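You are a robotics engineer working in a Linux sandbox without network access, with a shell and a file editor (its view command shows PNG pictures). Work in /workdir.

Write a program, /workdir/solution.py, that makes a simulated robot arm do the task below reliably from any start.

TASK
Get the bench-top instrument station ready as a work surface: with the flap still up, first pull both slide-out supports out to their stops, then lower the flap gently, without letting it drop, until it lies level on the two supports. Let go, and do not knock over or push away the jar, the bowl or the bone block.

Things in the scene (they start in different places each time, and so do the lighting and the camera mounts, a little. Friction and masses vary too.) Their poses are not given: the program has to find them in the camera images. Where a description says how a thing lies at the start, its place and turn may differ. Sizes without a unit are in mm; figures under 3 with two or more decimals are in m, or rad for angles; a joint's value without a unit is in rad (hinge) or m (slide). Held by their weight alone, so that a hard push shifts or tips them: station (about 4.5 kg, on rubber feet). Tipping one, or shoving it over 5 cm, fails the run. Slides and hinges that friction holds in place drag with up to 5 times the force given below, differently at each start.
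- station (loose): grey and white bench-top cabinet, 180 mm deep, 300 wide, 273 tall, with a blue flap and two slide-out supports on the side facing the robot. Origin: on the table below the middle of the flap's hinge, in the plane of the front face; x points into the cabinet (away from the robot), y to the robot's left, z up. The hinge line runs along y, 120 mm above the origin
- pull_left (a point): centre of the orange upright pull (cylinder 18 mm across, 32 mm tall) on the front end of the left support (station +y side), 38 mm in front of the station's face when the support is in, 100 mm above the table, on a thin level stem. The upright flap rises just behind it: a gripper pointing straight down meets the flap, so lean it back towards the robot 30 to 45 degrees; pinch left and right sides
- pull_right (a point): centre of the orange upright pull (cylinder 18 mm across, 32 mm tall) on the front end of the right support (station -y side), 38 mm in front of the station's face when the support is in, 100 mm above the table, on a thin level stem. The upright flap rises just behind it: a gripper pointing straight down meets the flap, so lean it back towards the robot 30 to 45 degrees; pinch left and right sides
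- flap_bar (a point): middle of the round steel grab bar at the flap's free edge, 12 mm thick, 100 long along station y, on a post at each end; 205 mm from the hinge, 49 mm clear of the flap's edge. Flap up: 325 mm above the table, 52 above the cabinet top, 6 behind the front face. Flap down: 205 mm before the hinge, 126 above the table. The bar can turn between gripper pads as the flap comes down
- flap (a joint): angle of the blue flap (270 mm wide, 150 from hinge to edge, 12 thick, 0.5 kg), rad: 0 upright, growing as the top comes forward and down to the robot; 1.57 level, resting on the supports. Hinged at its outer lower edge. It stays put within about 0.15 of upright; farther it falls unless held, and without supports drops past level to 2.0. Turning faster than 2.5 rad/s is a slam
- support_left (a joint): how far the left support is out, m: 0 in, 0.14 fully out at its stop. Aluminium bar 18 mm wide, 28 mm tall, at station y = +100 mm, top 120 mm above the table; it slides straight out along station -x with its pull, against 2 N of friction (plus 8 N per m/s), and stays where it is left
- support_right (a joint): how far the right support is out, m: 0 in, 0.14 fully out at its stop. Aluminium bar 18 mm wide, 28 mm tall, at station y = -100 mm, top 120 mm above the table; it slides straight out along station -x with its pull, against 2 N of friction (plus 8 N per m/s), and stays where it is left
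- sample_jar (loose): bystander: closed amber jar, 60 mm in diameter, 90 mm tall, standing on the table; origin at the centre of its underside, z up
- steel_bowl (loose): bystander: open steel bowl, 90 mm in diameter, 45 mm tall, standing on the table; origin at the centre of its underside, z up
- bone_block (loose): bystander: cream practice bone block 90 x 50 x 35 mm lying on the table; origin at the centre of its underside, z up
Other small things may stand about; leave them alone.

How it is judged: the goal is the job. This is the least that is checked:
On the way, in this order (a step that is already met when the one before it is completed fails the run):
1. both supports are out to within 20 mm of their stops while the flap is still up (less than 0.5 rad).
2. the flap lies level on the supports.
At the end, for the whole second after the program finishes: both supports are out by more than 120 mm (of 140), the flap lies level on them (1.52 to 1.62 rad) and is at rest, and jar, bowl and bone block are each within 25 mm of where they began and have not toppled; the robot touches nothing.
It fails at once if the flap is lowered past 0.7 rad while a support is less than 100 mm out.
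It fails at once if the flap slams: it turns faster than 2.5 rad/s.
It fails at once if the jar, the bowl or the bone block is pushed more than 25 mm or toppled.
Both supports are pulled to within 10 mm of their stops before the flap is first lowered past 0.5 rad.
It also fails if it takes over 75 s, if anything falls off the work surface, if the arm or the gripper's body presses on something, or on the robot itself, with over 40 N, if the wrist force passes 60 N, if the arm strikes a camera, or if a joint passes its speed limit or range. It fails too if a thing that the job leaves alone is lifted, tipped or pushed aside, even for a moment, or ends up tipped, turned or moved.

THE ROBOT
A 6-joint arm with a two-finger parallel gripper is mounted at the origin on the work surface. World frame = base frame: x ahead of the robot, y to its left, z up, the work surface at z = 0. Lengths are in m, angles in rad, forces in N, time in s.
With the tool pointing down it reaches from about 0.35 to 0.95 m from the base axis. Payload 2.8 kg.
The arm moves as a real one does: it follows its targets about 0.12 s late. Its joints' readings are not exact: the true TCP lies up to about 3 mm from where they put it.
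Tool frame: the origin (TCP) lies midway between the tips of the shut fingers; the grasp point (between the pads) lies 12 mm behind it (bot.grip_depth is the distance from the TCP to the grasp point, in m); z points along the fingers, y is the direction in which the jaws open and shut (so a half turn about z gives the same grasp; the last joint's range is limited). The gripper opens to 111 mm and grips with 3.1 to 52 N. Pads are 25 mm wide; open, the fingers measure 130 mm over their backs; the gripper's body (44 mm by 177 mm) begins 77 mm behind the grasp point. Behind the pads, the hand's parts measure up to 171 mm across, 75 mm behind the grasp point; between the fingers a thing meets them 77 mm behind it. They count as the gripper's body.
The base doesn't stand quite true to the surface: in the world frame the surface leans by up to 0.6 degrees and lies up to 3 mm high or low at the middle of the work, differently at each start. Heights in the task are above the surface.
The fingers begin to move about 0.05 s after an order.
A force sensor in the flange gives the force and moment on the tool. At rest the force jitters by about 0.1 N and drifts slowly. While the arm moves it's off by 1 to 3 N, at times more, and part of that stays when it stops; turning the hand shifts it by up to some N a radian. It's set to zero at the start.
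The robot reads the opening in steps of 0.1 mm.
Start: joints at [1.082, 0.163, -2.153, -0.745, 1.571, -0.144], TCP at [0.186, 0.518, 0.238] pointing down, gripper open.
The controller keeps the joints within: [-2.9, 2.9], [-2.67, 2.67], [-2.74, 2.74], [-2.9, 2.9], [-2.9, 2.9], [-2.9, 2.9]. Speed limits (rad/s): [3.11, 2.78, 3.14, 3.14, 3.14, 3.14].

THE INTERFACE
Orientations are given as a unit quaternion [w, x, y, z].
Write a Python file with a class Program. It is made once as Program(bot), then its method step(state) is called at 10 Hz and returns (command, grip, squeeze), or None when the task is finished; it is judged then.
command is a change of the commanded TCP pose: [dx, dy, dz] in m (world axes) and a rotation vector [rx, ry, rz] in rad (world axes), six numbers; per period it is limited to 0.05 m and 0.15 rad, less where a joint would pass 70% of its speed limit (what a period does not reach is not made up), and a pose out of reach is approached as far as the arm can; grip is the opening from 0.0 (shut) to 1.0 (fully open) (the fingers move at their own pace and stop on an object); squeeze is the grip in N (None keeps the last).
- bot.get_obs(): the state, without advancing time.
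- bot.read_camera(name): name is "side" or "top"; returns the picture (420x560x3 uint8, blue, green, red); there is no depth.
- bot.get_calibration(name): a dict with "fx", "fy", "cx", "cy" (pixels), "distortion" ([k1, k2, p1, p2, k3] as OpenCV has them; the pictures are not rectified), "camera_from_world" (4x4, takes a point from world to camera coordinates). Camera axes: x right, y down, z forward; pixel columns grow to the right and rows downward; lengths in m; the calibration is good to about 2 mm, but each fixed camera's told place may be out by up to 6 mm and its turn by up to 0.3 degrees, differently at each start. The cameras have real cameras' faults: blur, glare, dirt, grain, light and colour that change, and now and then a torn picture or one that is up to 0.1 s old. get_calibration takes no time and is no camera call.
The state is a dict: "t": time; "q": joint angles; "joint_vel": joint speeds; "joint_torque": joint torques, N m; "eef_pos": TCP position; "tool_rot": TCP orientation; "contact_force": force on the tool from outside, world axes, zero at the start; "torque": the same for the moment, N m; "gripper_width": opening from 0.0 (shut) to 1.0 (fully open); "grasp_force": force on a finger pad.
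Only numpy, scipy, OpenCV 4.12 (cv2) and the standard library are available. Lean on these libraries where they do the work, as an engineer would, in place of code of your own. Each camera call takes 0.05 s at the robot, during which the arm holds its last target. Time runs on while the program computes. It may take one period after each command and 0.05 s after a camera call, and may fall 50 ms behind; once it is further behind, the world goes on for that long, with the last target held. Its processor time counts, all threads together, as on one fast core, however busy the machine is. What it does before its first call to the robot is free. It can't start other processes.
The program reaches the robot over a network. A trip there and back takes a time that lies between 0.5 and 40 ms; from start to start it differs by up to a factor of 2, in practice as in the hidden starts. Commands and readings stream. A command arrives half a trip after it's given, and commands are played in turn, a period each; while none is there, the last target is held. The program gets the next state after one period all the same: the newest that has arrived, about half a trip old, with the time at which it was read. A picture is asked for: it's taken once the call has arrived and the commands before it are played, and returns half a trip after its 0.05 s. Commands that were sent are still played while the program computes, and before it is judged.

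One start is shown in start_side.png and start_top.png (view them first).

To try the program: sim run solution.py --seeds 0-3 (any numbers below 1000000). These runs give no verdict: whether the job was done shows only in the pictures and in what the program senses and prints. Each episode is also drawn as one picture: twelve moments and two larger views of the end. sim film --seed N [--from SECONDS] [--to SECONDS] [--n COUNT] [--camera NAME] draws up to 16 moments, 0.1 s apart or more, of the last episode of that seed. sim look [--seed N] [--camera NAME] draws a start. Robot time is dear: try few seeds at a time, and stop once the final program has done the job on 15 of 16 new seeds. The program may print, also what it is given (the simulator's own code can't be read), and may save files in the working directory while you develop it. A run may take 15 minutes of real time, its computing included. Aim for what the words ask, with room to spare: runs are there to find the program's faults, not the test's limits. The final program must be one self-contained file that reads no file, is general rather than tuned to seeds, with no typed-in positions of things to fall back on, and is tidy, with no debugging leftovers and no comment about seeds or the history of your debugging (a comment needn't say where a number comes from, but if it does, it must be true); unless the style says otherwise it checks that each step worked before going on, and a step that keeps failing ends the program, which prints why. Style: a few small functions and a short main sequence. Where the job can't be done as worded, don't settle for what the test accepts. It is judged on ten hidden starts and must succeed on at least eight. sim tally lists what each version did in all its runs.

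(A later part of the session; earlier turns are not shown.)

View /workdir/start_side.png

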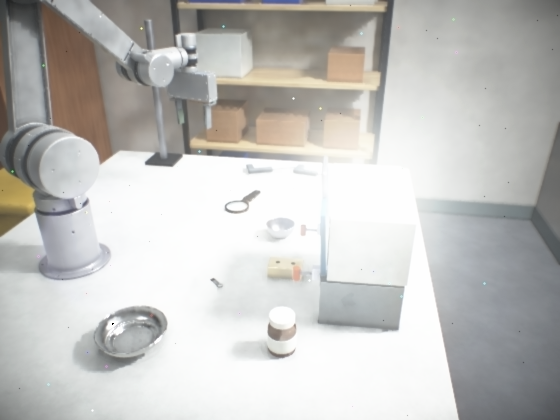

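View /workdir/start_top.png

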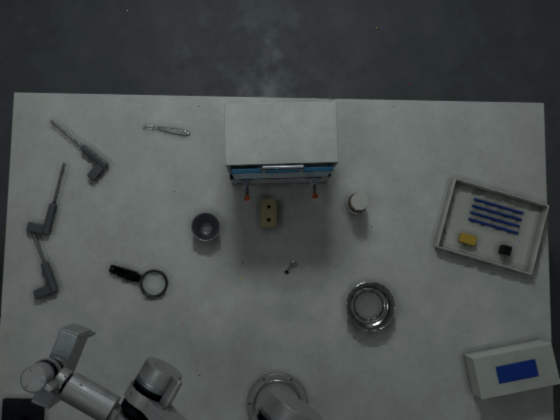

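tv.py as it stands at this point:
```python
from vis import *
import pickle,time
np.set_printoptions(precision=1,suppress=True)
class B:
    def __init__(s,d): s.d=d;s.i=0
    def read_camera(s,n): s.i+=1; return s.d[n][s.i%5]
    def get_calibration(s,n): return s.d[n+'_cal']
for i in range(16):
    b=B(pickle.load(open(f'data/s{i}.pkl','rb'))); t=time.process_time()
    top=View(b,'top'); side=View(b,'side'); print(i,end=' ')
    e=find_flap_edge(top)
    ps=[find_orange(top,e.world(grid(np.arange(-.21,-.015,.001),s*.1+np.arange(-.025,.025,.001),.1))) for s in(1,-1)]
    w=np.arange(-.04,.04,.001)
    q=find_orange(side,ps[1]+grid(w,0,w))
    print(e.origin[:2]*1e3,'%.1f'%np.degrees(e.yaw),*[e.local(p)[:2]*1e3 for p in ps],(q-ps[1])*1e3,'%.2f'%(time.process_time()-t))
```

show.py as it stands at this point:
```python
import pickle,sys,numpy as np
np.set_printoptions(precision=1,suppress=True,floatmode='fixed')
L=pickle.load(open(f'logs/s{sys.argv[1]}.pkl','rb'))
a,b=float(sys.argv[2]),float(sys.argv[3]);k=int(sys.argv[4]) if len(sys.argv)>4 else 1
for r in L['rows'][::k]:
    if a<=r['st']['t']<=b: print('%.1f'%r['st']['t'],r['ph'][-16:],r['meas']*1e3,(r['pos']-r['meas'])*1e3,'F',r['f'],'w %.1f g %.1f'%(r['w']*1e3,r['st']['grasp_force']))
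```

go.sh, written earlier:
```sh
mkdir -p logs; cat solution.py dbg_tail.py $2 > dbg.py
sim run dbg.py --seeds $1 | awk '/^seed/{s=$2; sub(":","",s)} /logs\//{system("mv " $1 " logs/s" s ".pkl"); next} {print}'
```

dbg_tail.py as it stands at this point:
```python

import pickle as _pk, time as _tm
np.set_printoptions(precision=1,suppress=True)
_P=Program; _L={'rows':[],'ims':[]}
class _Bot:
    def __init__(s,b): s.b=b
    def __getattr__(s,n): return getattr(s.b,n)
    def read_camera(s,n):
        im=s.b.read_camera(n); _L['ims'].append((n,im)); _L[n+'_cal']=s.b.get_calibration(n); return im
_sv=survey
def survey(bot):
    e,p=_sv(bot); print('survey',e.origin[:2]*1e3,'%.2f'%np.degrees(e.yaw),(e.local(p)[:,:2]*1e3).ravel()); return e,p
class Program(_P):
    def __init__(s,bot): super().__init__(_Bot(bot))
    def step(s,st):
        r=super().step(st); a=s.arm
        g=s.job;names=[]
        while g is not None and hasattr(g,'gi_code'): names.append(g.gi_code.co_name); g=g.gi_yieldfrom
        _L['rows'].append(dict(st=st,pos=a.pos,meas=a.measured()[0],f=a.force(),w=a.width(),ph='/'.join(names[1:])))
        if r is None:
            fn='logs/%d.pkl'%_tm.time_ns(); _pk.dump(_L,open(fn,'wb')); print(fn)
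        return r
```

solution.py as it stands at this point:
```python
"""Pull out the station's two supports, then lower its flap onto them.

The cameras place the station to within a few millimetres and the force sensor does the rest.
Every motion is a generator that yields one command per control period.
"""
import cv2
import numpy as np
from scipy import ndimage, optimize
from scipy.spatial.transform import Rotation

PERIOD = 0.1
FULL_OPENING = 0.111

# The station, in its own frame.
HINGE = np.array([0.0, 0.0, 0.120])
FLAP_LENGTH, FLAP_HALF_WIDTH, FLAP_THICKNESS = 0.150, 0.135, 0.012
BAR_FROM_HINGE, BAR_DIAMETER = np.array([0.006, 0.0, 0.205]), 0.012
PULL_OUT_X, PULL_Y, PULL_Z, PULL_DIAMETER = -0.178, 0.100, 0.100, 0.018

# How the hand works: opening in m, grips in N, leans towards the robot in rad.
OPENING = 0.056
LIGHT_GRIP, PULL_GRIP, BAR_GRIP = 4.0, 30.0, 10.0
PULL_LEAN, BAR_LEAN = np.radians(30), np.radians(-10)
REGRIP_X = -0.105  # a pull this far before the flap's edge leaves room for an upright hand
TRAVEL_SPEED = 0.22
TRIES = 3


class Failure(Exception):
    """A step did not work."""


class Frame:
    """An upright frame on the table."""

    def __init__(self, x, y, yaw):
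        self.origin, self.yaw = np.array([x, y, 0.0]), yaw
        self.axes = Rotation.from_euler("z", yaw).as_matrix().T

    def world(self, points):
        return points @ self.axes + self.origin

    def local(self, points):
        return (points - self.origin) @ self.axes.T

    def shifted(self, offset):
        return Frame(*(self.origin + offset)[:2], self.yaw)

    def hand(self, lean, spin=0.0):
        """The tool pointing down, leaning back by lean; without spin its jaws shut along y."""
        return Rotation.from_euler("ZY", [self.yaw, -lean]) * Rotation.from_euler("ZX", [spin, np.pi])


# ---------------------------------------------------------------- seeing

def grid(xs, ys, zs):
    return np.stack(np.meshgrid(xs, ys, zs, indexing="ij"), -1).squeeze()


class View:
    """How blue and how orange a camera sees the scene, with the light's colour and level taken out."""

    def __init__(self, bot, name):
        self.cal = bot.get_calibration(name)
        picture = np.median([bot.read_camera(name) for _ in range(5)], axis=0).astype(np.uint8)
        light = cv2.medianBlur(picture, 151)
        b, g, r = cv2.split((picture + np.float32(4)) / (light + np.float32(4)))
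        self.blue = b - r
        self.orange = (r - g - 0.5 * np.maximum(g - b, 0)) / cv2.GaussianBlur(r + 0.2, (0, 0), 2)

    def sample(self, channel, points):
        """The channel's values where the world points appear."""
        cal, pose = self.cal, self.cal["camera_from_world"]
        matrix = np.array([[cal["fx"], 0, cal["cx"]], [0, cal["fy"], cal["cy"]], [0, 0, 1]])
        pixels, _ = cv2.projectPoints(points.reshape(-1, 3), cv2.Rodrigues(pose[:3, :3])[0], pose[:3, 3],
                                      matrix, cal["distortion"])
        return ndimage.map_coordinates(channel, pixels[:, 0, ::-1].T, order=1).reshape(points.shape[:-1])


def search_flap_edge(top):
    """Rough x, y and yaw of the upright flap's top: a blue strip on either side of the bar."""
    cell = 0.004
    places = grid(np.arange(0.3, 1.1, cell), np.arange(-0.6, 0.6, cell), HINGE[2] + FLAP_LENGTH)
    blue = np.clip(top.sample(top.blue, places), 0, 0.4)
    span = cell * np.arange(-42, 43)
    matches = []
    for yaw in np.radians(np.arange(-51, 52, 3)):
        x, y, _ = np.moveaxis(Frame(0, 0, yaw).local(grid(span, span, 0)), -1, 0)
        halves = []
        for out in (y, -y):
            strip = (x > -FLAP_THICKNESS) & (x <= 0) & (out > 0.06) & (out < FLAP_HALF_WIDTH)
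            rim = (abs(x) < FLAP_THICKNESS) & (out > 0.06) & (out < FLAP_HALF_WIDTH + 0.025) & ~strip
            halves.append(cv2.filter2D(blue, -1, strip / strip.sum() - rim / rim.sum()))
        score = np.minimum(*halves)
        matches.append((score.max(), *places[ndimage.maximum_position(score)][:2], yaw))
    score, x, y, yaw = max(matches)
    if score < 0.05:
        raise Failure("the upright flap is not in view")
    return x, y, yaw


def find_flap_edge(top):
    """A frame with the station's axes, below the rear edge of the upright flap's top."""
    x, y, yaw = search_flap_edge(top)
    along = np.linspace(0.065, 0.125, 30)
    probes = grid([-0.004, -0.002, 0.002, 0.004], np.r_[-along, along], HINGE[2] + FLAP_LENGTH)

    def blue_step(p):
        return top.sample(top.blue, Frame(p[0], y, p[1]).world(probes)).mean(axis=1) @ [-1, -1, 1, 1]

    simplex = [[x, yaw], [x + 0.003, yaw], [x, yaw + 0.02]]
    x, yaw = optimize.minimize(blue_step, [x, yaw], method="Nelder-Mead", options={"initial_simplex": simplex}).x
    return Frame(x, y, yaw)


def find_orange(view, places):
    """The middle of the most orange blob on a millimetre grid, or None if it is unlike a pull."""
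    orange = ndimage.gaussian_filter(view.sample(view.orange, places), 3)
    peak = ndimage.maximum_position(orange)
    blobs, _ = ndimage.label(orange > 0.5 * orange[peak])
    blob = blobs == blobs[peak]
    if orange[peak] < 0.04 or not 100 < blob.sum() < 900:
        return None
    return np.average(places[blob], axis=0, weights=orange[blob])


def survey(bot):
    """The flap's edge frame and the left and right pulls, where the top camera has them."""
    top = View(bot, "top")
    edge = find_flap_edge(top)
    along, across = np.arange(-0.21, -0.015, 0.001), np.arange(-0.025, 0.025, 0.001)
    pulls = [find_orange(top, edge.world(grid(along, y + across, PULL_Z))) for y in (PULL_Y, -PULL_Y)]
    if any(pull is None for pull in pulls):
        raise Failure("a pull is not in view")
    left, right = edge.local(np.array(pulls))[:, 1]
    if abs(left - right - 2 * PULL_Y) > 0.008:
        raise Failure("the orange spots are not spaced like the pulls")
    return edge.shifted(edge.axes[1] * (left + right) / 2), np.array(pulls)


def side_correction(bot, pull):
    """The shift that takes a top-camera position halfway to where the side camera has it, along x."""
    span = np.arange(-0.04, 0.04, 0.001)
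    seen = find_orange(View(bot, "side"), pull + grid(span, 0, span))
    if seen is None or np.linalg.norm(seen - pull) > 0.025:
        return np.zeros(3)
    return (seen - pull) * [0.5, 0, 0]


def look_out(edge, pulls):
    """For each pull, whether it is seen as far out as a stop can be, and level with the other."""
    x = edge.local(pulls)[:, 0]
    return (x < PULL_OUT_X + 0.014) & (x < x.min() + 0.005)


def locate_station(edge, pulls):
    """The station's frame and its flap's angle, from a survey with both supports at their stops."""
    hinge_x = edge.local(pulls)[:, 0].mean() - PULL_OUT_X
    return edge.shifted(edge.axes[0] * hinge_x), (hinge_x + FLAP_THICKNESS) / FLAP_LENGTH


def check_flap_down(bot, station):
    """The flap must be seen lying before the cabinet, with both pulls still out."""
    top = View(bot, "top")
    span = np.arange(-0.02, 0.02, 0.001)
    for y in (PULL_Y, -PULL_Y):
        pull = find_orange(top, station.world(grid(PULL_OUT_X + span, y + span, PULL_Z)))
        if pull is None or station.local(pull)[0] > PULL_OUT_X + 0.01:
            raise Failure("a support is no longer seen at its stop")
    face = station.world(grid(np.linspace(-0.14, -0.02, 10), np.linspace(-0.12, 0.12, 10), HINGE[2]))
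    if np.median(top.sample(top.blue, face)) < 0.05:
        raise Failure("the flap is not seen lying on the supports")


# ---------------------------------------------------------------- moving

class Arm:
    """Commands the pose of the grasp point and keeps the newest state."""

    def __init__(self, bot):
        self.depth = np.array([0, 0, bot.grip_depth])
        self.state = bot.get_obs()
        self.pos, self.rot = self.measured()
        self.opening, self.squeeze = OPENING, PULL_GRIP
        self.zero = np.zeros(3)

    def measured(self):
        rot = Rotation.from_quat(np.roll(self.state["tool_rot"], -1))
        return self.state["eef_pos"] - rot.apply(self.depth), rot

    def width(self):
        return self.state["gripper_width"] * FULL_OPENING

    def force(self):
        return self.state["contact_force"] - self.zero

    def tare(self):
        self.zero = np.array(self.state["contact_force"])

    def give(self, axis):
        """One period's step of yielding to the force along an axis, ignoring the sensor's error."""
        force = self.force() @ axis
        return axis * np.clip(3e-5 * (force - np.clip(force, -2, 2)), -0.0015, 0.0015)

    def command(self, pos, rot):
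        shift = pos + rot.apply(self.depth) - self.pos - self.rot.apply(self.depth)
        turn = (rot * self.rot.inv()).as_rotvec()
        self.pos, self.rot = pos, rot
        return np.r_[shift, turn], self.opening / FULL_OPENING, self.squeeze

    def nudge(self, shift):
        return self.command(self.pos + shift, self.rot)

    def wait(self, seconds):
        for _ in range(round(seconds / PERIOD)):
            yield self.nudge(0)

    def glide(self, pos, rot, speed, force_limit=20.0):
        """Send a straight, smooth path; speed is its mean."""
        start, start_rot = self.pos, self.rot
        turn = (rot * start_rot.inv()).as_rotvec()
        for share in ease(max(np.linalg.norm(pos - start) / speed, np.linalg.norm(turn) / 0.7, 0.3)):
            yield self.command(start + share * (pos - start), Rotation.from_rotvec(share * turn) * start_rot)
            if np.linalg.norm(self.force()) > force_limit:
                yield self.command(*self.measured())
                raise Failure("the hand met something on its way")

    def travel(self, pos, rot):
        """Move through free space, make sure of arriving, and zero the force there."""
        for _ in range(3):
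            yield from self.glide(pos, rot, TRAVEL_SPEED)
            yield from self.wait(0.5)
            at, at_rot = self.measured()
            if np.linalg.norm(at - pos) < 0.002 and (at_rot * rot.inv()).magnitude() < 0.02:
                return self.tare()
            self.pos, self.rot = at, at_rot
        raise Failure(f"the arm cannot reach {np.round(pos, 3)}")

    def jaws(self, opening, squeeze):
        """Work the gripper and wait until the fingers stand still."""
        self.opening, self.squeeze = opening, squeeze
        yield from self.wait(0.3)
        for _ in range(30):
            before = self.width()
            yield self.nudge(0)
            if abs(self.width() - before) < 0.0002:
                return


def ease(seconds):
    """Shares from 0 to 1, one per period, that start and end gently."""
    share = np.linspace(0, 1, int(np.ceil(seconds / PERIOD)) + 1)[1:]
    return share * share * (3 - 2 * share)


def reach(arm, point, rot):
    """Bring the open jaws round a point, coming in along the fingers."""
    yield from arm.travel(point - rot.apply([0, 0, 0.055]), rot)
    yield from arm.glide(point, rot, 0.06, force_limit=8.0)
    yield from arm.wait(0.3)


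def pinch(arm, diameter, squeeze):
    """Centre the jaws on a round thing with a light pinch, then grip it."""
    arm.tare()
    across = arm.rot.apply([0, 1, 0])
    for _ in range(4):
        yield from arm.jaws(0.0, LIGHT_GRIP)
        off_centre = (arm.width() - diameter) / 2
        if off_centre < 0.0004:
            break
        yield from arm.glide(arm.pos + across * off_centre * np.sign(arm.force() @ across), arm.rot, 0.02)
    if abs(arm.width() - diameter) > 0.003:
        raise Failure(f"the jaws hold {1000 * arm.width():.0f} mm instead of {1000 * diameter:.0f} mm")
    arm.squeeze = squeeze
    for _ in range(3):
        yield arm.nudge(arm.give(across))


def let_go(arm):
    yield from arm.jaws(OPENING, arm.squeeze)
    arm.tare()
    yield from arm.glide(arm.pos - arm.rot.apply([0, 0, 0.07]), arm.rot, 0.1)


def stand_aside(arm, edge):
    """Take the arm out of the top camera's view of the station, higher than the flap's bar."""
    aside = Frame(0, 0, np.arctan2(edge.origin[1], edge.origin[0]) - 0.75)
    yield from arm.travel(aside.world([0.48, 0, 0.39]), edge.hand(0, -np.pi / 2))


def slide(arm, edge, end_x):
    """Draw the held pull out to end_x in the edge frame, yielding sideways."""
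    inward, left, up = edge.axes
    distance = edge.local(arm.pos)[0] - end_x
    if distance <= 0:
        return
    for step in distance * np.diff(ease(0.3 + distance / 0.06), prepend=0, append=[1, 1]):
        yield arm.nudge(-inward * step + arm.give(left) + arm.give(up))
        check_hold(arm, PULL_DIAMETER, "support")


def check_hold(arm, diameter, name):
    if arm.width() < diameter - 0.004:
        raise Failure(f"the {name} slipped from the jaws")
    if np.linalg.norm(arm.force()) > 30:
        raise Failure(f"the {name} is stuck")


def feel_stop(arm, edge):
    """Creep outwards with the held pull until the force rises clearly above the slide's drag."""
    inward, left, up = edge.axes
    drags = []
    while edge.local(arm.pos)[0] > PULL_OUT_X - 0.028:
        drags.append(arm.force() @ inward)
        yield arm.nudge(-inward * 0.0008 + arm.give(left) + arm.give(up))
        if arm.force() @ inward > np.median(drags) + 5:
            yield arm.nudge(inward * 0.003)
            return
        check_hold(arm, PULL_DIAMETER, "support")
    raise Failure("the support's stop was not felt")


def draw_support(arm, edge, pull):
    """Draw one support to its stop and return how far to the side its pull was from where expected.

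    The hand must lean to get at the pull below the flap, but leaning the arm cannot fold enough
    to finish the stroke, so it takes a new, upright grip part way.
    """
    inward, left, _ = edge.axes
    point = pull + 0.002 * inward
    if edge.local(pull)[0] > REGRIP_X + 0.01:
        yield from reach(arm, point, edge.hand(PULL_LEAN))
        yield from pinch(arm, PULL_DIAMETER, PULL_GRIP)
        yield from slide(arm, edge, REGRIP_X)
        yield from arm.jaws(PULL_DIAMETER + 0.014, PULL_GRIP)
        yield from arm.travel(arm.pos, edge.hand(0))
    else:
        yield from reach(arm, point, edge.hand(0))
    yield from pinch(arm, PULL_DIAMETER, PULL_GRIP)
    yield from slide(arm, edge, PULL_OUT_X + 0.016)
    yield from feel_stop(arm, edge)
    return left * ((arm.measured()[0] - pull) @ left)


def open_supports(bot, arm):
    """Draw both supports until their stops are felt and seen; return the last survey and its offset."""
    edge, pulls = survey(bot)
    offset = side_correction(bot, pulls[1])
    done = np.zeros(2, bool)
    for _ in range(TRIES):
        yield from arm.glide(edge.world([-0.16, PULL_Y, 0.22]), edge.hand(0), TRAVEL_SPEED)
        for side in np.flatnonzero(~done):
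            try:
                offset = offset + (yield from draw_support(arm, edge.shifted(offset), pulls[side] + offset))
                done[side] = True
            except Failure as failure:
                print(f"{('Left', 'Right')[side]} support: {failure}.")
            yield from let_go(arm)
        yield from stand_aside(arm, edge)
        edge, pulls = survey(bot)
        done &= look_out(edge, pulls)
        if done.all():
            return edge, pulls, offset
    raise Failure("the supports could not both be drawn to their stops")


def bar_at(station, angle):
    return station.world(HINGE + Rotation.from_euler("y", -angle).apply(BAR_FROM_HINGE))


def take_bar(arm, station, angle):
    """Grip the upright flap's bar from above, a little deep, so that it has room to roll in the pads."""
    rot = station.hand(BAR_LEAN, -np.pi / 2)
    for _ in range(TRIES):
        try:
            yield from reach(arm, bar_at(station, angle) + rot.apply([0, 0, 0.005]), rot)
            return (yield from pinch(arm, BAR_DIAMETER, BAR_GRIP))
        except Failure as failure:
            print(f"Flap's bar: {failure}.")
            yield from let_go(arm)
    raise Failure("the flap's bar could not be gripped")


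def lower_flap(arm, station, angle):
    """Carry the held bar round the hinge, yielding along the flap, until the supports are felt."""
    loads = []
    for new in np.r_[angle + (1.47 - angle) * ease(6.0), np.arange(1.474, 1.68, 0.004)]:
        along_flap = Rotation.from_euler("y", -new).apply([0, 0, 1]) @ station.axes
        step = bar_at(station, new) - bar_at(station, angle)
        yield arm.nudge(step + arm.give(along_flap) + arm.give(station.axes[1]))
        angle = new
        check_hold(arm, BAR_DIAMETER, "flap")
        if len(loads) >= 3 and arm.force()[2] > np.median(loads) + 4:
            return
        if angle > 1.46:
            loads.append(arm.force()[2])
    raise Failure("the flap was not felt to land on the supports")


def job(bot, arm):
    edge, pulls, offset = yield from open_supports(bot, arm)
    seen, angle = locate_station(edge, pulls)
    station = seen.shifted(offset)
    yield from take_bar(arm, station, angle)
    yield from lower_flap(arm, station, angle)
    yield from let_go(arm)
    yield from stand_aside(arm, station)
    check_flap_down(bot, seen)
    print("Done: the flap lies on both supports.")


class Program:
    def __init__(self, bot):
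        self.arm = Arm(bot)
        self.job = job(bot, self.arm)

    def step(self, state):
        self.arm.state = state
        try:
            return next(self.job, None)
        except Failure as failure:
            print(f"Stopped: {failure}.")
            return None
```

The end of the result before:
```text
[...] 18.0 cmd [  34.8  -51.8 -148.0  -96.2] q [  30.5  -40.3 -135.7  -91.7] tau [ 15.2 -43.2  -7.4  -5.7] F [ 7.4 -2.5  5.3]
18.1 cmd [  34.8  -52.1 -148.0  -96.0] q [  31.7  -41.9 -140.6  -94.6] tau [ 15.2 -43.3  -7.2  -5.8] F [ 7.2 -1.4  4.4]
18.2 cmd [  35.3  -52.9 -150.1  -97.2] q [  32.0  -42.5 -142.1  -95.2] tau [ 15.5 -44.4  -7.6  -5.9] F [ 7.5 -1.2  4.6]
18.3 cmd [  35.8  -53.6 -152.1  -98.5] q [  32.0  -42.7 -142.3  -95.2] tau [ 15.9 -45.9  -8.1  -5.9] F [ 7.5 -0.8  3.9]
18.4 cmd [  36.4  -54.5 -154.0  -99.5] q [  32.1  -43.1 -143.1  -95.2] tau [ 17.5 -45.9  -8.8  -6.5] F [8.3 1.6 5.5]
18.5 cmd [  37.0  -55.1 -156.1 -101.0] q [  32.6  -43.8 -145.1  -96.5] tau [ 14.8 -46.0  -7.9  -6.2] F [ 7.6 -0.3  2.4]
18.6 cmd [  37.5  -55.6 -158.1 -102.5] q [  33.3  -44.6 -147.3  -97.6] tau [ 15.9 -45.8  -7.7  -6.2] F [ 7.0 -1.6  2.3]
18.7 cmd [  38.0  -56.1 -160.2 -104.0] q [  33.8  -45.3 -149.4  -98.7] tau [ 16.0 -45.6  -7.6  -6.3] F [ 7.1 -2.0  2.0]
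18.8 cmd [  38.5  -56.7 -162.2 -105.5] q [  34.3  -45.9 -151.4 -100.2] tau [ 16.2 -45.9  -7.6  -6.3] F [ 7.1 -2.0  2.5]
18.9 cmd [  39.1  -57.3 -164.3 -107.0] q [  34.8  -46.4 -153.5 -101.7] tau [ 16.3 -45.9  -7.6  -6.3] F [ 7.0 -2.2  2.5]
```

```bash
cd /workdir; cat > tv.py <<'E'
from solution import *
import pickle
np.set_printoptions(precision=1,suppress=True,linewidth=220)
class B:
    def __init__(s,d): s.d=d;s.i=0
    def read_camera(s,n): s.i+=1; return s.d[n][s.i%5]
    def get_calibration(s,n): return s.d[n+'_cal']
ds=[pickle.load(open(f'data/s{i}.pkl','rb')) for i in range(16)]
L=pickle.load(open('logs/s2.pkl','rb')); L['top']=[im for n,im in L['ims'] if n=='top'][5:10]; ds.append(L)
for i,d in enumerate(ds):
    b=B(d); e,p=survey(b); top=View(b,'top')
    red=np.median(d['top'],axis=0)[...,2]
    xs=np.arange(-.006,.04,.0005); al=np.linspace(.07,.125,30)
    pr=top.sample(red,e.world(grid(xs,np.r_[al,-al],.273))).mean(1); pr/=pr[-10:].mean()
    g=xs[np.argmax(ndimage.gaussian_filter1d(pr,2,order=1))]
    h=xs[np.flatnonzero(pr<.72)[-1]]
    print(i,'%.1f %.1f'%(g*1e3,h*1e3),(e.local(p)[:,0]-g)*1e3,(pr[::4]*10))
E
python3 tv.py
```

```text
0 11.0 11.5 [-59.1 -63.6] [ 3.3  3.2  3.   2.7  2.6  2.7  2.8  3.4  5.1  7.6  9.3  9.7  9.7  9.7  9.6  9.6  9.6  9.6  9.7  9.7  9.8  9.9 10.1]
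1 9.0 9.5 [-56.3 -58.8] [ 3.2  3.2  3.1  3.2  3.4  3.6  4.1  5.3  7.4  8.9  9.3  9.4  9.4  9.4  9.4  9.4  9.4  9.5  9.7  9.8  9.9 10.  10. ]
2 15.0 15.0 [-62.5 -55.9] [ 1.5  1.5  1.8  2.6  3.4  3.8  3.8  3.8  3.8  4.2  5.7  8.   9.6 10.  10.1 10.1 10.1 10.  10.  10.  10.  10.  10. ]
3 13.0 14.0 [-69.6 -57.6] [ 2.9  2.9  2.6  2.   1.7  1.7  1.8  1.9  2.4  4.2  7.1  9.2  9.8 10.  10.  10.  10.  10.  10.  10.  10.  10.  10. ]
4 17.5 17.5 [-55.4 -68.4] [ 3.3  3.3  3.   2.7  2.6  2.7  2.7  2.7  2.8  2.8  3.2  4.8  7.6  9.7 10.1 10.1 10.  10.  10.  10.  10.  10.  10. ]
5 11.0 11.5 [-70.9 -52.9] [ 3.1  3.1  3.1  3.2  3.5  3.7  3.8  4.2  5.6  7.7  8.9  9.3  9.5  9.7  9.8  9.8  9.9  9.9  9.9 10.  10.  10.  10. ]
6 5.0 5.0 [-76.7 -64.6] [ 2.7  2.5  2.1  1.7  2.3  4.6  8.1  9.9 10.1 10.1 10.  10.  10.  10.  10.  10.  10.  10.  10.  10.  10.  10.  10. ]
7 16.0 16.5 [-68.2 -78.8] [ 2.7  2.9  3.   2.3  1.9  1.8  1.8  1.9  1.9  2.3  3.6  6.   8.5  9.6  9.8  9.9  9.9  9.9 10.  10.  10.  10.  10. ]
8 12.5 12.5 [-70.  -70.2] [ 2.2  2.2  2.   2.   2.1  2.3  2.3  2.6  3.8  6.1  8.7  9.6  9.8  9.8  9.8  9.8  9.8  9.8  9.9  9.9  9.9 10.  10. ]
9 15.5 15.5 [-60.7 -74.8] [ 3.3  3.3  3.4  3.7  4.1  4.4  4.4  4.4  4.4  4.7  5.7  7.8  9.3  9.7  9.8  9.9 10.  10.  10.  10.  10.  10.  10. ]
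10 14.5 14.5 [-55.2 -78.4] [ 3.3  3.2  3.   2.8  2.9  3.1  3.1  3.1  3.2  3.9  5.9  8.6  9.9 10.  10.  10.  10.  10.  10.  10.  10.  10.  10. ]
11 10.5 10.5 [-73.9 -65.7] [ 4.3  4.3  4.2  4.   4.   4.1  4.2  4.8  6.5  8.8  9.9 10.  10.  10.  10.  10.  10.  10.  10.  10.   9.9 10.  10. ]
12 18.0 19.0 [-56.  -54.3] [ 3.1  3.   2.7  2.1  1.7  1.7  1.8  1.8  1.8  1.8  2.   3.1  5.6  8.4  9.7 10.  10.1 10.1 10.  10.  10.  10.  10. ]
13 4.5 5.0 [-76. -66.] [ 2.5  2.4  2.1  1.9  2.8  5.1  7.8  9.   9.4  9.6  9.7  9.8  9.9  9.9  9.9 10.  10.  10.  10.  10.  10.  10.  10. ]
14 14.0 14.5 [-80.3 -59.7] [ 3.3  3.3  3.2  2.7  2.4  2.3  2.3  2.4  2.6  3.8  6.4  8.9  9.9 10.1 10.  10.  10.  10.  10.  10.  10.  10.  10. ]
15 6.5 7.0 [-67.6 -79.7] [ 3.2  3.1  2.7  2.2  2.2  3.2  5.6  8.3  9.6  9.9 10.  10.  10.  10.  10.  10.   9.9  9.9 10.  10.  10.  10.  10. ]
16 15.0 15.0 [-192.  -191.4] [ 1.6  1.6  1.8  2.4  3.1  3.4  3.5  3.5  3.6  4.1  5.6  8.1  9.6 10.  10.  10.  10.  10.  10.  10.  10.  10.  10. ]
```

```bash
cd /workdir; python3 - <<'E'
s=open('solution.py').read()
def between(a,b,new):
    global s
    i=s.index(a); j=s.index(b,i); s=s[:i]+new+s[j:]
between("# The station, in","class Failure",'''# The station, in its own frame.
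HINGE = np.array([0.0, 0.0, 0.120])
ROOF_X, ROOF_Z = 0.014, 0.273  # the front edge of the cabinet's top
FLAP_LENGTH, FLAP_HALF_WIDTH, FLAP_THICKNESS = 0.150, 0.135, 0.012
BAR_FROM_HINGE, BAR_DIAMETER = np.array([0.006, 0.0, 0.205]), 0.012
PULL_OUT_X, PULL_Y, PULL_Z, PULL_DIAMETER = -0.178, 0.100, 0.100, 0.018

# How the hand works.
OPENING = 0.056
LIGHT_GRIP, PULL_GRIP, BAR_GRIP = 3.5, 20.0, 10.0
PULL_LEAN, BAR_LEAN = np.radians(30), np.radians(-10)  # positive towards the robot
REGRIP_X = -0.110  # a pull this far out leaves room for an upright hand before the flap
RUN_UP = 0.007
TRAVEL_SPEED, SLIDE_SPEED, CREEP_SPEED = 0.24, 0.045, 0.007
TRIES = 3


''')
s=s.replace('''        self.blue = b - r
''','''        self.red = picture[..., 2].astype(np.float32)
        self.blue = b - r
''').replace('''"""How blue and how orange a camera sees the scene, with the light's colour and level taken out."""''','''"""A camera's red level, and how blue and how orange each spot is against its surroundings."""''')
between("def survey","def side_correction",'''def find_station(top):
    """The station's frame and the flap's angle, from the gap between the flap and the cabinet's top."""
    edge = find_flap_edge(top)
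    gaps, along = np.arange(-0.006, 0.04, 0.0005), np.linspace(0.07, 0.125, 30)
    red = top.sample(top.red, edge.world(grid(gaps, np.r_[-along, along], ROOF_Z))).mean(axis=1)
    hinge_x = gaps[np.argmax(ndimage.gaussian_filter1d(red, 2, order=1))] - ROOF_X
    return edge.shifted(edge.axes[0] * hinge_x), (hinge_x + FLAP_THICKNESS) / FLAP_LENGTH


def survey(bot):
    """The station, its flap's angle and its left and right pulls, where the top camera has them."""
    top = View(bot, "top")
    station, angle = find_station(top)
    along, across = np.arange(-0.2, -0.02, 0.001), np.arange(-0.025, 0.025, 0.001)
    pulls = [find_orange(top, station.world(grid(along, y + across, PULL_Z))) for y in (PULL_Y, -PULL_Y)]
    if any(pull is None for pull in pulls):
        raise Failure("a pull is not in view")
    left, right = station.local(np.array(pulls))[:, 1]
    if abs(left - right - 2 * PULL_Y) > 0.008:
        raise Failure("the orange spots are not spaced like the pulls")
    return station.shifted(station.axes[1] * (left + right) / 2), angle, np.array(pulls)


''')
between("def look_out","def check_flap_down","")
s=s.replace('''# ---------------------------------------------------------------- moving
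''','''def keep_looking(look, *args):
    """Repeat a look that fails, since pictures can be bad for a moment."""
    for _ in range(TRIES - 1):
        with contextlib.suppress(Failure):
            return look(*args)
    return look(*args)


# ---------------------------------------------------------------- moving
''').replace("import cv2\n","import contextlib\n\nimport cv2\n")
between("    def travel","    def jaws",'''    def travel(self, pos, rot):
        """Move through free space, make sure of arriving, and zero the force there."""
        for _ in range(TRIES):
            yield from self.glide(pos, rot, TRAVEL_SPEED)
            yield from self.wait(0.3)
            for _ in range(10):
                yield self.nudge(0)
                at, at_rot = self.measured()
                if np.linalg.norm(at - pos) < 0.003 and (at_rot * rot.inv()).magnitude() < 0.015:
                    self.tare()
                    return
            self.pos, self.rot = at, at_rot
        raise Failure(f"the arm cannot reach {np.round(pos, 3)}")

''')
between("def reach","class Program",'''def reach(arm, point, rot):
    """Bring the open jaws round a point, coming in along the fingers."""
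    yield from arm.travel(point - rot.apply([0, 0, 0.055]), rot)
    yield from arm.glide(point, rot, 0.06, force_limit=8.0)
    yield from arm.wait(0.1)


def pinch(arm, outward, diameter, squeeze):
    """Run up to a round thing, centre the jaws on it with a light pinch, then grip it.

    A joint sticks for a moment when it reverses, which would pry at the station.
    The run-up gets that over with while the jaws are still open.
    """
    yield from arm.glide(arm.pos + RUN_UP * outward, arm.rot, 0.03)
    yield from arm.wait(0.6)
    arm.tare()
    across = arm.rot.apply([0, 1, 0])
    for _ in range(TRIES):
        yield from arm.jaws(0.0, LIGHT_GRIP)
        off_centre = (arm.width() - diameter) / 2
        if off_centre < 0.0012:
            break
        yield from arm.glide(arm.pos + across * off_centre * np.sign(arm.force() @ across), arm.rot, 0.02)
    arm.squeeze = squeeze
    yield from arm.wait(0.2)
    if abs(arm.width() - diameter) > 0.003:
        raise Failure(f"the jaws hold {1000 * arm.width():.0f} mm instead of {1000 * diameter:.0f} mm")


def check_hold(arm, diameter, name):
    if arm.width() < diameter - 0.004:
        raise Failure(f"the {name} slipped from the jaws")
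    if np.linalg.norm(arm.force()) > 35:
        raise Failure(f"the {name} is stuck")


def let_go(arm):
    yield from arm.jaws(OPENING, arm.squeeze)
    arm.tare()
    yield from arm.glide(arm.pos - arm.rot.apply([0, 0, 0.07]), arm.rot, 0.1)


def stand_aside(arm, station):
    """Take the arm out of the top camera's view of the station, higher than the flap's bar."""
    aside = Frame(0, 0, np.arctan2(station.origin[1], station.origin[0]) - 0.75)
    yield from arm.travel(aside.world([0.48, 0, 0.39]), station.hand(0, -np.pi / 2))


def slide(arm, station, end_x):
    """Draw the held pull out to end_x, yielding sideways and slowing down while the hand pries."""
    inward, left, up = station.axes
    speed = 0.0
    while (to_go := station.local(arm.pos)[0] - end_x) > 0:
        allowed = np.interp(abs(arm.force() @ up), [5, 10], [SLIDE_SPEED, 0.012])
        speed = min(speed + 0.005, allowed, CREEP_SPEED + 4 * to_go)
        yield arm.nudge(-inward * speed * PERIOD + arm.give(left) + arm.give(up))
        check_hold(arm, PULL_DIAMETER, "support")


def feel_stop(arm, station):
    """Creep outwards until the force rises above the slide's drag, or to just past where the stop is."""
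    inward, left, up = station.axes
    drags = []
    while station.local(arm.pos)[0] > PULL_OUT_X - 0.008:
        drags.append(arm.force() @ inward)
        yield arm.nudge(-inward * CREEP_SPEED * PERIOD + arm.give(left) + arm.give(up))
        check_hold(arm, PULL_DIAMETER, "support")
        if arm.force() @ inward > np.median(drags) + 3.5:
            break
    yield arm.nudge(inward * 0.001)


def draw_support(arm, station, pull):
    """Draw one support to its stop and return how far to the side its pull was from where expected.

    The hand must lean to get at the pull below the flap, but with a leaning hand the arm cannot
    fold enough to finish the stroke, so it takes a new, upright grip part way.
    """
    inward, left, _ = station.axes
    if station.local(pull)[0] > REGRIP_X + 0.01:
        yield from reach(arm, pull + RUN_UP * inward, station.hand(PULL_LEAN))
        yield from pinch(arm, -inward, PULL_DIAMETER, PULL_GRIP)
        yield from slide(arm, station, REGRIP_X)
        yield from arm.wait(0.2)
        held = np.r_[arm.measured()[0][:2], PULL_Z]
        arm.opening = OPENING
        yield from arm.wait(0.2)
        yield from arm.travel(held + RUN_UP * inward, station.hand(0))
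    else:
        yield from reach(arm, pull + RUN_UP * inward, station.hand(0))
    yield from pinch(arm, -inward, PULL_DIAMETER, PULL_GRIP)
    yield from slide(arm, station, PULL_OUT_X + 0.006)
    yield from feel_stop(arm, station)
    return left * ((arm.measured()[0] - pull) @ left)


def open_supports(bot, arm):
    """Draw both supports until they are seen at their stops.

    Returns the station as the top camera last saw it, the flap's angle, and that camera's error.
    """
    seen, angle, pulls = keep_looking(survey, bot)
    offset = side_correction(bot, pulls[1])
    out = np.zeros(2, bool)
    for _ in range(TRIES):
        sides = np.flatnonzero(~out)
        yield from arm.glide(seen.world([-0.16, (PULL_Y, -PULL_Y)[sides[0]], 0.22]), seen.hand(0), TRAVEL_SPEED)
        for side in sides:
            try:
                offset = offset + 0.6 * (yield from draw_support(arm, seen.shifted(offset), pulls[side] + offset))
            except Failure as failure:
                print(f"{('Left', 'Right')[side]} support: {failure}.")
            yield from let_go(arm)
        yield from stand_aside(arm, seen)
        seen, angle, pulls = keep_looking(survey, bot)
        out = seen.local(pulls)[:, 0] < PULL_OUT_X + 0.005
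        if out.all():
            return seen, angle, offset
    raise Failure("the supports could not both be drawn to their stops")


def bar_at(station, angle):
    return station.world(HINGE + Rotation.from_euler("y", -angle).apply(BAR_FROM_HINGE))


def take_bar(arm, station, angle):
    """Grip the upright flap's bar from above, a little deep, so that it has room to roll in the pads."""
    rot, inward = station.hand(BAR_LEAN, -np.pi / 2), station.axes[0]
    for _ in range(TRIES):
        try:
            yield from reach(arm, bar_at(station, angle) + rot.apply([0, 0, 0.003]) + RUN_UP * inward, rot)
            yield from pinch(arm, -inward, BAR_DIAMETER, BAR_GRIP)
            return
        except Failure as failure:
            print(f"Flap's bar: {failure}.")
            yield from let_go(arm)
    raise Failure("the flap's bar could not be gripped")


def lower_flap(arm, station, angle):
    """Carry the held bar round the hinge, yielding along the flap, until the supports are felt."""
    loads = []
    for new in np.r_[angle + (1.46 - angle) * ease(6.5), np.arange(1.465, 1.72, 0.005)]:
        along_flap = Rotation.from_euler("y", -new).apply([0, 0, 1]) @ station.axes
        step = bar_at(station, new) - bar_at(station, angle)
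        yield arm.nudge(step + arm.give(along_flap) + arm.give(station.axes[1]))
        angle = new
        check_hold(arm, BAR_DIAMETER, "flap")
        if len(loads) >= 3 and arm.force()[2] > np.median(loads) + 4:
            return
        if angle > 1.45:
            loads.append(arm.force()[2])
    raise Failure("the flap was not felt to land on the supports")


def job(bot, arm):
    seen, angle, offset = yield from open_supports(bot, arm)
    station = seen.shifted(offset)
    yield from take_bar(arm, station, angle)
    yield from lower_flap(arm, station, angle)
    yield from let_go(arm)
    yield from stand_aside(arm, station)
    keep_looking(check_flap_down, bot, seen)
    print("Done: the flap lies on both supports.")


''')
open('solution.py','w').write(s)
d=open('dbg_tail.py').read()
d=d.replace("e,p=_sv(bot)","e,a,p=_sv(bot)").replace("return e,p","return e,a,p").replace("np.degrees(e.yaw),","np.degrees(e.yaw),'flap %.3f'%a,")
open('dbg_tail.py','w').write(d)
E
cat > summ.py <<'E'
import pickle,sys,numpy as np,itertools
np.set_printoptions(precision=1,suppress=True,floatmode='fixed',linewidth=200)
lim=np.array([2.9,2.67,2.74,2.9,2.9,2.9])
for s in sys.argv[1:]:
    rows=pickle.load(open(f'logs/s{s}.pkl','rb'))['rows']
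    m=lim-np.abs([r['st']['q'] for r in rows]); print('seed',s,'joint margins',' '.join('%.2f'%v for v in m.min(0)),'q3 at',rows[m[:,2].argmin()]['st']['t'])
    key=lambda r:next((k for k in('pinch','slide','feel_stop','lower_flap') if k in r['ph']),None)
    for k,g in itertools.groupby(range(len(rows)),lambda i:key(rows[i])):
        g=list(g)
        if k:
            R=rows[g[0]:g[-1]+3]; F=np.array([r['f'] for r in R])
            if k=='pinch': print('   pinch %.1fs'%(len(g)/10),end=''); continue
            print('   %s t=%.1f +%.1f'%(k if k!='feel_stop' else ' '*13+'stop ',R[0]['st']['t'],len(g)/10),'min',F.min(0),'med',np.median(F,0),'max',F.max(0),'end',R[-2]['meas']*1e3,'w %.1f'%(R[-3]['w']*1e3))
E
bash go.sh 2; python3 summ.py 2
```

```text
seed 2: ran (59.27 s, 0.6 s of it while the program computed)
  peaks (forces smoothed over 0.04 s; joint_speed as a share of its limit): {'wrist_N': 23.75, 'joint_speed': 0.7}
  printed:
    survey [608.2 -94.9] -21.26 flap 0.087 [ -48.1  100.7  -41.7 -100.7]
    survey [607.  -93.7] -21.61 flap 0.087 [-177.5  100.4 -177.3 -100.4]
    Done: the flap lies on both supports.
seed 2 drawn, picture: /workdir/pics/film_19_2.png
1 run
seed 2 joint margins 1.82 1.53 0.08 0.21 1.27 1.20 q3 at 34.9333
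   pinch 1.7s   slide t=9.1 +2.0 min [ 0.4 -8.5 -4.9] med [ 6.3 -5.3 -2.5] max [ 7.8 -1.2 -0.8] end [540.9  36.5  99.0] w 17.6
   pinch 1.7s   slide t=14.6 +2.0 min [-0.5 -6.6 -4.1] med [ 5.9 -4.6  1.3] max [ 7.4 -0.8  4.8] end [483.2  58.5  99.4] w 17.6
                stop  t=16.6 +1.0 min [ 4.9 -7.4 -5.6] med [ 5.9 -5.2  0.2] max [12.2 -3.8  1.3] end [476.6  60.9  99.6] w 17.6
   pinch 1.7s   slide t=23.3 +2.3 min [  2.7  -6.5 -10.7] med [ 8.4 -2.7 -3.7] max [9.6 4.6 1.6] end [ 468.9 -149.3   98.8] w 17.6
   pinch 1.7s   slide t=30.5 +2.1 min [-1.6 -3.4 -8.4] med [ 8.9 -2.6 -3.1] max [10.2  1.1 -0.1] end [ 411.4 -127.1   99.8] w 17.4
                stop  t=32.6 +1.3 min [ 8.3 -3.8 -6.5] med [ 8.7 -2.7 -2.0] max [13.9 -2.4 -1.6] end [ 403.1 -123.5   99.9] w 17.4
   pinch 1.7s   lower_flap t=43.8 +9.9 min [-11.7  -4.8  -6.0] med [-2.8  1.3  2.8] max [11.8  7.3 17.4] end [408.4 -15.8 114.0] w 11.2
```

```bash
cd /workdir; python3 show.py 2 42 54.5 2; python3 -c "
import pickle,numpy as np
for r in pickle.load(open('logs/s2.pkl','rb'))['rows']:
    if abs(r['st']['joint_vel']).max()>1.8: print(round(r['st']['t'],1),r['ph'],r['st']['joint_vel'].round(1))"
```

```text
42.0 e_bar/reach/wait [600.0 -92.1 325.2] [-0.5  0.1 -3.4] F [0.3 0.3 0.5] w 56.0 g 0.0
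42.2 _bar/pinch/glide [599.6 -91.9 321.8] [-4.8  1.8  0.0] F [ 0.1 -0.4  1.1] w 56.0 g 0.0
42.4 e_bar/pinch/wait [596.4 -90.7 317.4] [-3.4  1.3  4.4] F [ 1.5 -0.5  0.3] w 56.0 g 0.0
42.6 e_bar/pinch/wait [593.2 -89.3 320.2] [-0.2 -0.0  1.6] F [ 0.6 -0.7  0.4] w 56.0 g 0.0
42.8 e_bar/pinch/wait [593.2 -89.3 321.6] [-0.1 -0.1  0.2] F [ 0.1 -0.5 -0.0] w 56.0 g 0.0
43.0 /pinch/jaws/wait [593.2 -89.3 321.6] [-0.1 -0.0  0.2] F [0.0 0.0 0.0] w 56.0 g 0.0
43.2 /pinch/jaws/wait [593.2 -89.3 321.6] [-0.1 -0.0  0.2] F [0.2 0.1 0.1] w 47.5 g 0.0
43.4 e_bar/pinch/jaws [593.2 -89.3 321.6] [-0.1 -0.0  0.2] F [ 0.1 -0.2  0.0] w 23.3 g 0.0
43.6 e_bar/pinch/wait [593.0 -89.2 321.8] [ 0.1 -0.1 -0.0] F [ 3.0 -0.2 -0.5] w 11.8 g 3.5
43.8 lower_flap [593.0 -89.3 321.8] [-0.1 -0.0 -0.0] F [ 2.8  0.1 -0.4] w 11.7 g 10.0
44.0 lower_flap [593.0 -89.3 321.8] [-1.5  0.5 -0.1] F [ 2.8 -0.1 -0.4] w 11.7 g 10.0
44.2 lower_flap [591.7 -88.8 321.7] [-3.1  1.2 -0.3] F [3.5 1.7 1.4] w 11.7 g 10.0
44.4 lower_flap [589.5 -88.1 321.7] [-4.8  2.2 -0.6] F [4.7 4.2 1.3] w 11.7 g 10.0
44.6 lower_flap [585.9 -86.5 321.4] [-6.3  2.7 -1.0] F [3.7 0.4 2.4] w 11.7 g 10.0
44.8 lower_flap [580.9 -84.5 320.9] [-7.6  3.2 -1.4] F [ 2.7 -0.6  2.8] w 11.7 g 10.0
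45.0 lower_flap [574.9 -82.2 319.9] [-8.8  3.7 -1.8] F [ 2.3 -1.3  4.2] w 11.7 g 10.0
45.2 lower_flap [567.9 -79.4 318.6] [-9.8  4.1 -2.3] F [ 1.7 -1.5  4.7] w 11.7 g 10.0
45.4 lower_flap [560.0 -76.3 316.7] [-10.5   4.4  -2.9] F [ 1.9 -1.9  4.1] w 11.7 g 10.0
45.6 lower_flap [551.4 -72.9 314.3] [-11.1   4.7  -3.7] F [ 1.8 -2.4  3.6] w 11.7 g 10.0
45.8 lower_flap [542.3 -69.3 311.2] [-11.6   4.9  -4.6] F [ 1.5 -2.3  2.8] w 11.7 g 10.0
46.0 lower_flap [532.8 -65.6 307.5] [-12.0   5.0  -5.6] F [ 2.0 -4.1  2.3] w 11.7 g 10.0
46.2 lower_flap [523.0 -61.7 303.0] [-12.3   5.0  -6.7] F [ 1.4 -4.0  1.8] w 11.7 g 10.0
46.4 lower_flap [513.1 -57.7 297.6] [-12.3   4.9  -7.8] F [ 0.6 -4.8  2.4] w 11.7 g 10.0
46.6 lower_flap [503.2 -53.8 291.4] [-12.2   4.7  -8.8] F [ 0.0 -4.7  2.2] w 11.7 g 10.0
46.8 lower_flap [493.3 -49.9 284.5] [-11.9   4.5  -9.8] F [-0.7 -4.0  4.2] w 11.7 g 10.0
47.0 lower_flap [483.8 -46.2 276.7] [-11.4   4.2 -10.6] F [-1.9 -2.6  6.0] w 11.7 g 10.0
47.2 lower_flap [474.4 -42.5 268.2] [-10.7   3.9 -11.2] F [-2.8 -1.7  5.9] w 11.7 g 10.0
47.4 lower_flap [465.6 -39.0 259.2] [ -9.9   3.6 -11.8] F [-2.4 -1.5  5.4] w 11.7 g 10.0
47.6 lower_flap [457.4 -35.8 249.6] [ -9.0   3.2 -12.1] F [-4.1 -0.7  5.8] w 11.7 g 10.0
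47.8 lower_flap [449.9 -32.8 239.9] [ -8.0   2.8 -12.4] F [-1.9 -1.0  4.6] w 11.7 g 10.0
48.0 lower_flap [444.0 -30.5 231.7] [ -7.6   2.7 -14.6] F [ 6.8 -2.1 -2.3] w 11.7 g 10.0
48.2 lower_flap [438.8 -28.4 223.4] [ -6.9   2.4 -16.5] F [ 3.5 -0.8  0.3] w 11.7 g 10.0
48.4 lower_flap [432.1 -25.7 210.4] [ -4.8   1.5 -13.1] F [-11.2   4.7   8.5] w 11.7 g 10.0
48.6 lower_flap [427.2 -23.7 200.0] [ -3.9   1.1 -11.8] F [-9.9  4.5  6.0] w 11.7 g 10.0
48.8 lower_flap [423.6 -22.2 191.3] [ -3.4   0.9 -11.8] F [-5.8  3.2  4.5] w 11.7 g 10.0
49.0 lower_flap [420.4 -21.0 182.6] [ -2.6   0.5 -11.0] F [-4.3  3.2  3.7] w 11.7 g 10.0
49.2 lower_flap [417.8 -19.9 174.4] [-1.9  0.2 -9.8] F [-4.3  3.2  3.7] w 11.7 g 10.0
49.4 lower_flap [415.8 -19.1 167.0] [-1.2 -0.1 -8.5] F [-3.4  3.6  2.9] w 11.7 g 10.0
49.6 lower_flap [414.2 -18.4 160.7] [-0.7 -0.3 -7.0] F [-3.5  4.1  3.7] w 11.7 g 10.0
49.8 lower_flap [413.1 -17.9 155.5] [-0.3 -0.5 -5.4] F [-3.5  4.4  2.8] w 11.5 g 10.0
50.0 lower_flap [412.3 -17.6 151.5] [ 0.0 -0.6 -3.7] F [-3.9  2.9  2.5] w 11.5 g 10.0
50.2 lower_flap [411.8 -17.4 148.7] [ 0.3 -0.7 -1.7] F [-3.0  3.8  2.8] w 11.5 g 10.0
50.4 lower_flap [411.6 -17.3 147.5] [ 0.1 -0.5 -2.5] F [-3.7  4.6  3.4] w 11.5 g 10.0
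50.6 lower_flap [411.4 -17.2 146.1] [-0.1 -0.4 -3.1] F [-3.1  4.5  2.8] w 11.5 g 10.0
50.8 lower_flap [411.1 -17.1 144.1] [-0.1 -0.3 -3.1] F [-2.4  5.6  2.2] w 11.5 g 10.0
51.0 lower_flap [410.8 -17.0 142.1] [-0.1 -0.1 -3.1] F [-2.8  5.5  3.1] w 11.5 g 10.0
51.2 lower_flap [410.5 -16.7 140.1] [-0.1 -0.2 -3.1] F [-3.8  1.7  2.3] w 11.5 g 10.1
51.4 lower_flap [410.2 -16.5 137.5] [-0.1 -0.3 -2.6] F [-3.8  0.4  2.6] w 11.5 g 10.1
51.6 lower_flap [409.9 -16.4 135.4] [-0.1 -0.3 -2.5] F [-4.5  0.5  3.1] w 11.4 g 10.1
51.8 lower_flap [409.7 -16.3 133.4] [-0.2 -0.3 -2.5] F [-4.8  1.1  1.7] w 11.4 g 10.0
52.0 lower_flap [409.5 -16.2 131.3] [-0.2 -0.3 -2.5] F [-4.3  1.2  2.7] w 11.4 g 10.0
52.2 lower_flap [409.3 -16.2 129.2] [-0.2 -0.3 -2.5] F [-3.8  2.5  2.8] w 11.4 g 10.0
52.4 lower_flap [409.1 -16.1 127.2] [-0.2 -0.2 -2.5] F [-3.7  2.3  1.6] w 11.4 g 10.0
52.6 lower_flap [409.0 -16.1 125.1] [-0.2 -0.2 -2.5] F [-3.8  3.9  2.0] w 11.4 g 10.0
52.8 lower_flap [408.8 -16.0 123.1] [-0.3 -0.2 -2.5] F [-4.0  2.8  1.5] w 11.2 g 10.0
53.0 lower_flap [408.7 -16.0 121.1] [-0.3 -0.1 -2.6] F [-2.6  4.1  1.7] w 11.2 g 10.0
53.2 lower_flap [408.6 -16.0 119.1] [-0.2 -0.0 -2.6] F [-2.7  5.0  1.7] w 11.2 g 10.0
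53.4 lower_flap [408.5 -15.9 117.0] [-0.2  0.1 -2.6] F [-2.2  5.7  0.7] w 11.2 g 9.9
53.6 lower_flap [408.4 -15.9 114.9] [-0.2  0.3 -2.6] F [-2.8  6.7  1.3] w 11.2 g 9.9
53.8 let_go/jaws/wait [408.3 -15.7 113.1] [-0.0  0.1 -0.8] F [-6.8  4.0  9.2] w 11.2 g 4.1
54.0 let_go/jaws [408.3 -15.9 112.2] [-0.0  0.3  0.2] F [0.5 0.7 1.1] w 31.4 g 0.0
54.2 let_go/jaws [408.3 -15.9 112.2] [-0.0  0.3  0.2] F [0.4 0.6 1.0] w 53.9 g 0.0
54.4 let_go/jaws [408.3 -15.9 112.2] [-0.0  0.3  0.1] F [0.6 0.7 1.0] w 56.0 g 0.0
3.9 open_supports/draw_support/reach/travel/glide [-0.   0.9 -0.3 -2.  -0.3 -0. ]
4.0 open_supports/draw_support/reach/travel/glide [ 0.   1.2 -0.2 -2.1 -0.3 -0. ]
4.1 open_supports/draw_support/reach/travel/glide [ 0.   1.3 -0.1 -2.2 -0.3 -0.1]
4.2 open_supports/draw_support/reach/travel/glide [ 0.   1.3 -0.  -1.9 -0.3 -0.1]
12.0 open_supports/draw_support/travel/glide [-0.2 -1.   0.2  2.   0.3 -0.1]
12.1 open_supports/draw_support/travel/glide [-0.1 -0.9  0.4  2.1  0.3 -0.1]
19.7 open_supports/draw_support/reach/travel/glide [-0.7  1.  -0.2 -2.  -0.  -0.7]
19.8 open_supports/draw_support/reach/travel/glide [-0.7  1.1 -0.1 -1.9  0.1 -0.7]
26.4 open_supports/draw_support/travel/glide [ 0.  -1.2 -0.   2.  -0.1  0. ]
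26.5 open_supports/draw_support/travel/glide [ 0.1 -1.3  0.2  2.2 -0.1  0. ]
26.6 open_supports/draw_support/travel/glide [ 0.1 -1.1  0.3  2.2 -0.1  0. ]
26.7 open_supports/draw_support/travel/glide [ 0.1 -0.9  0.4  2.1 -0.1  0. ]
```

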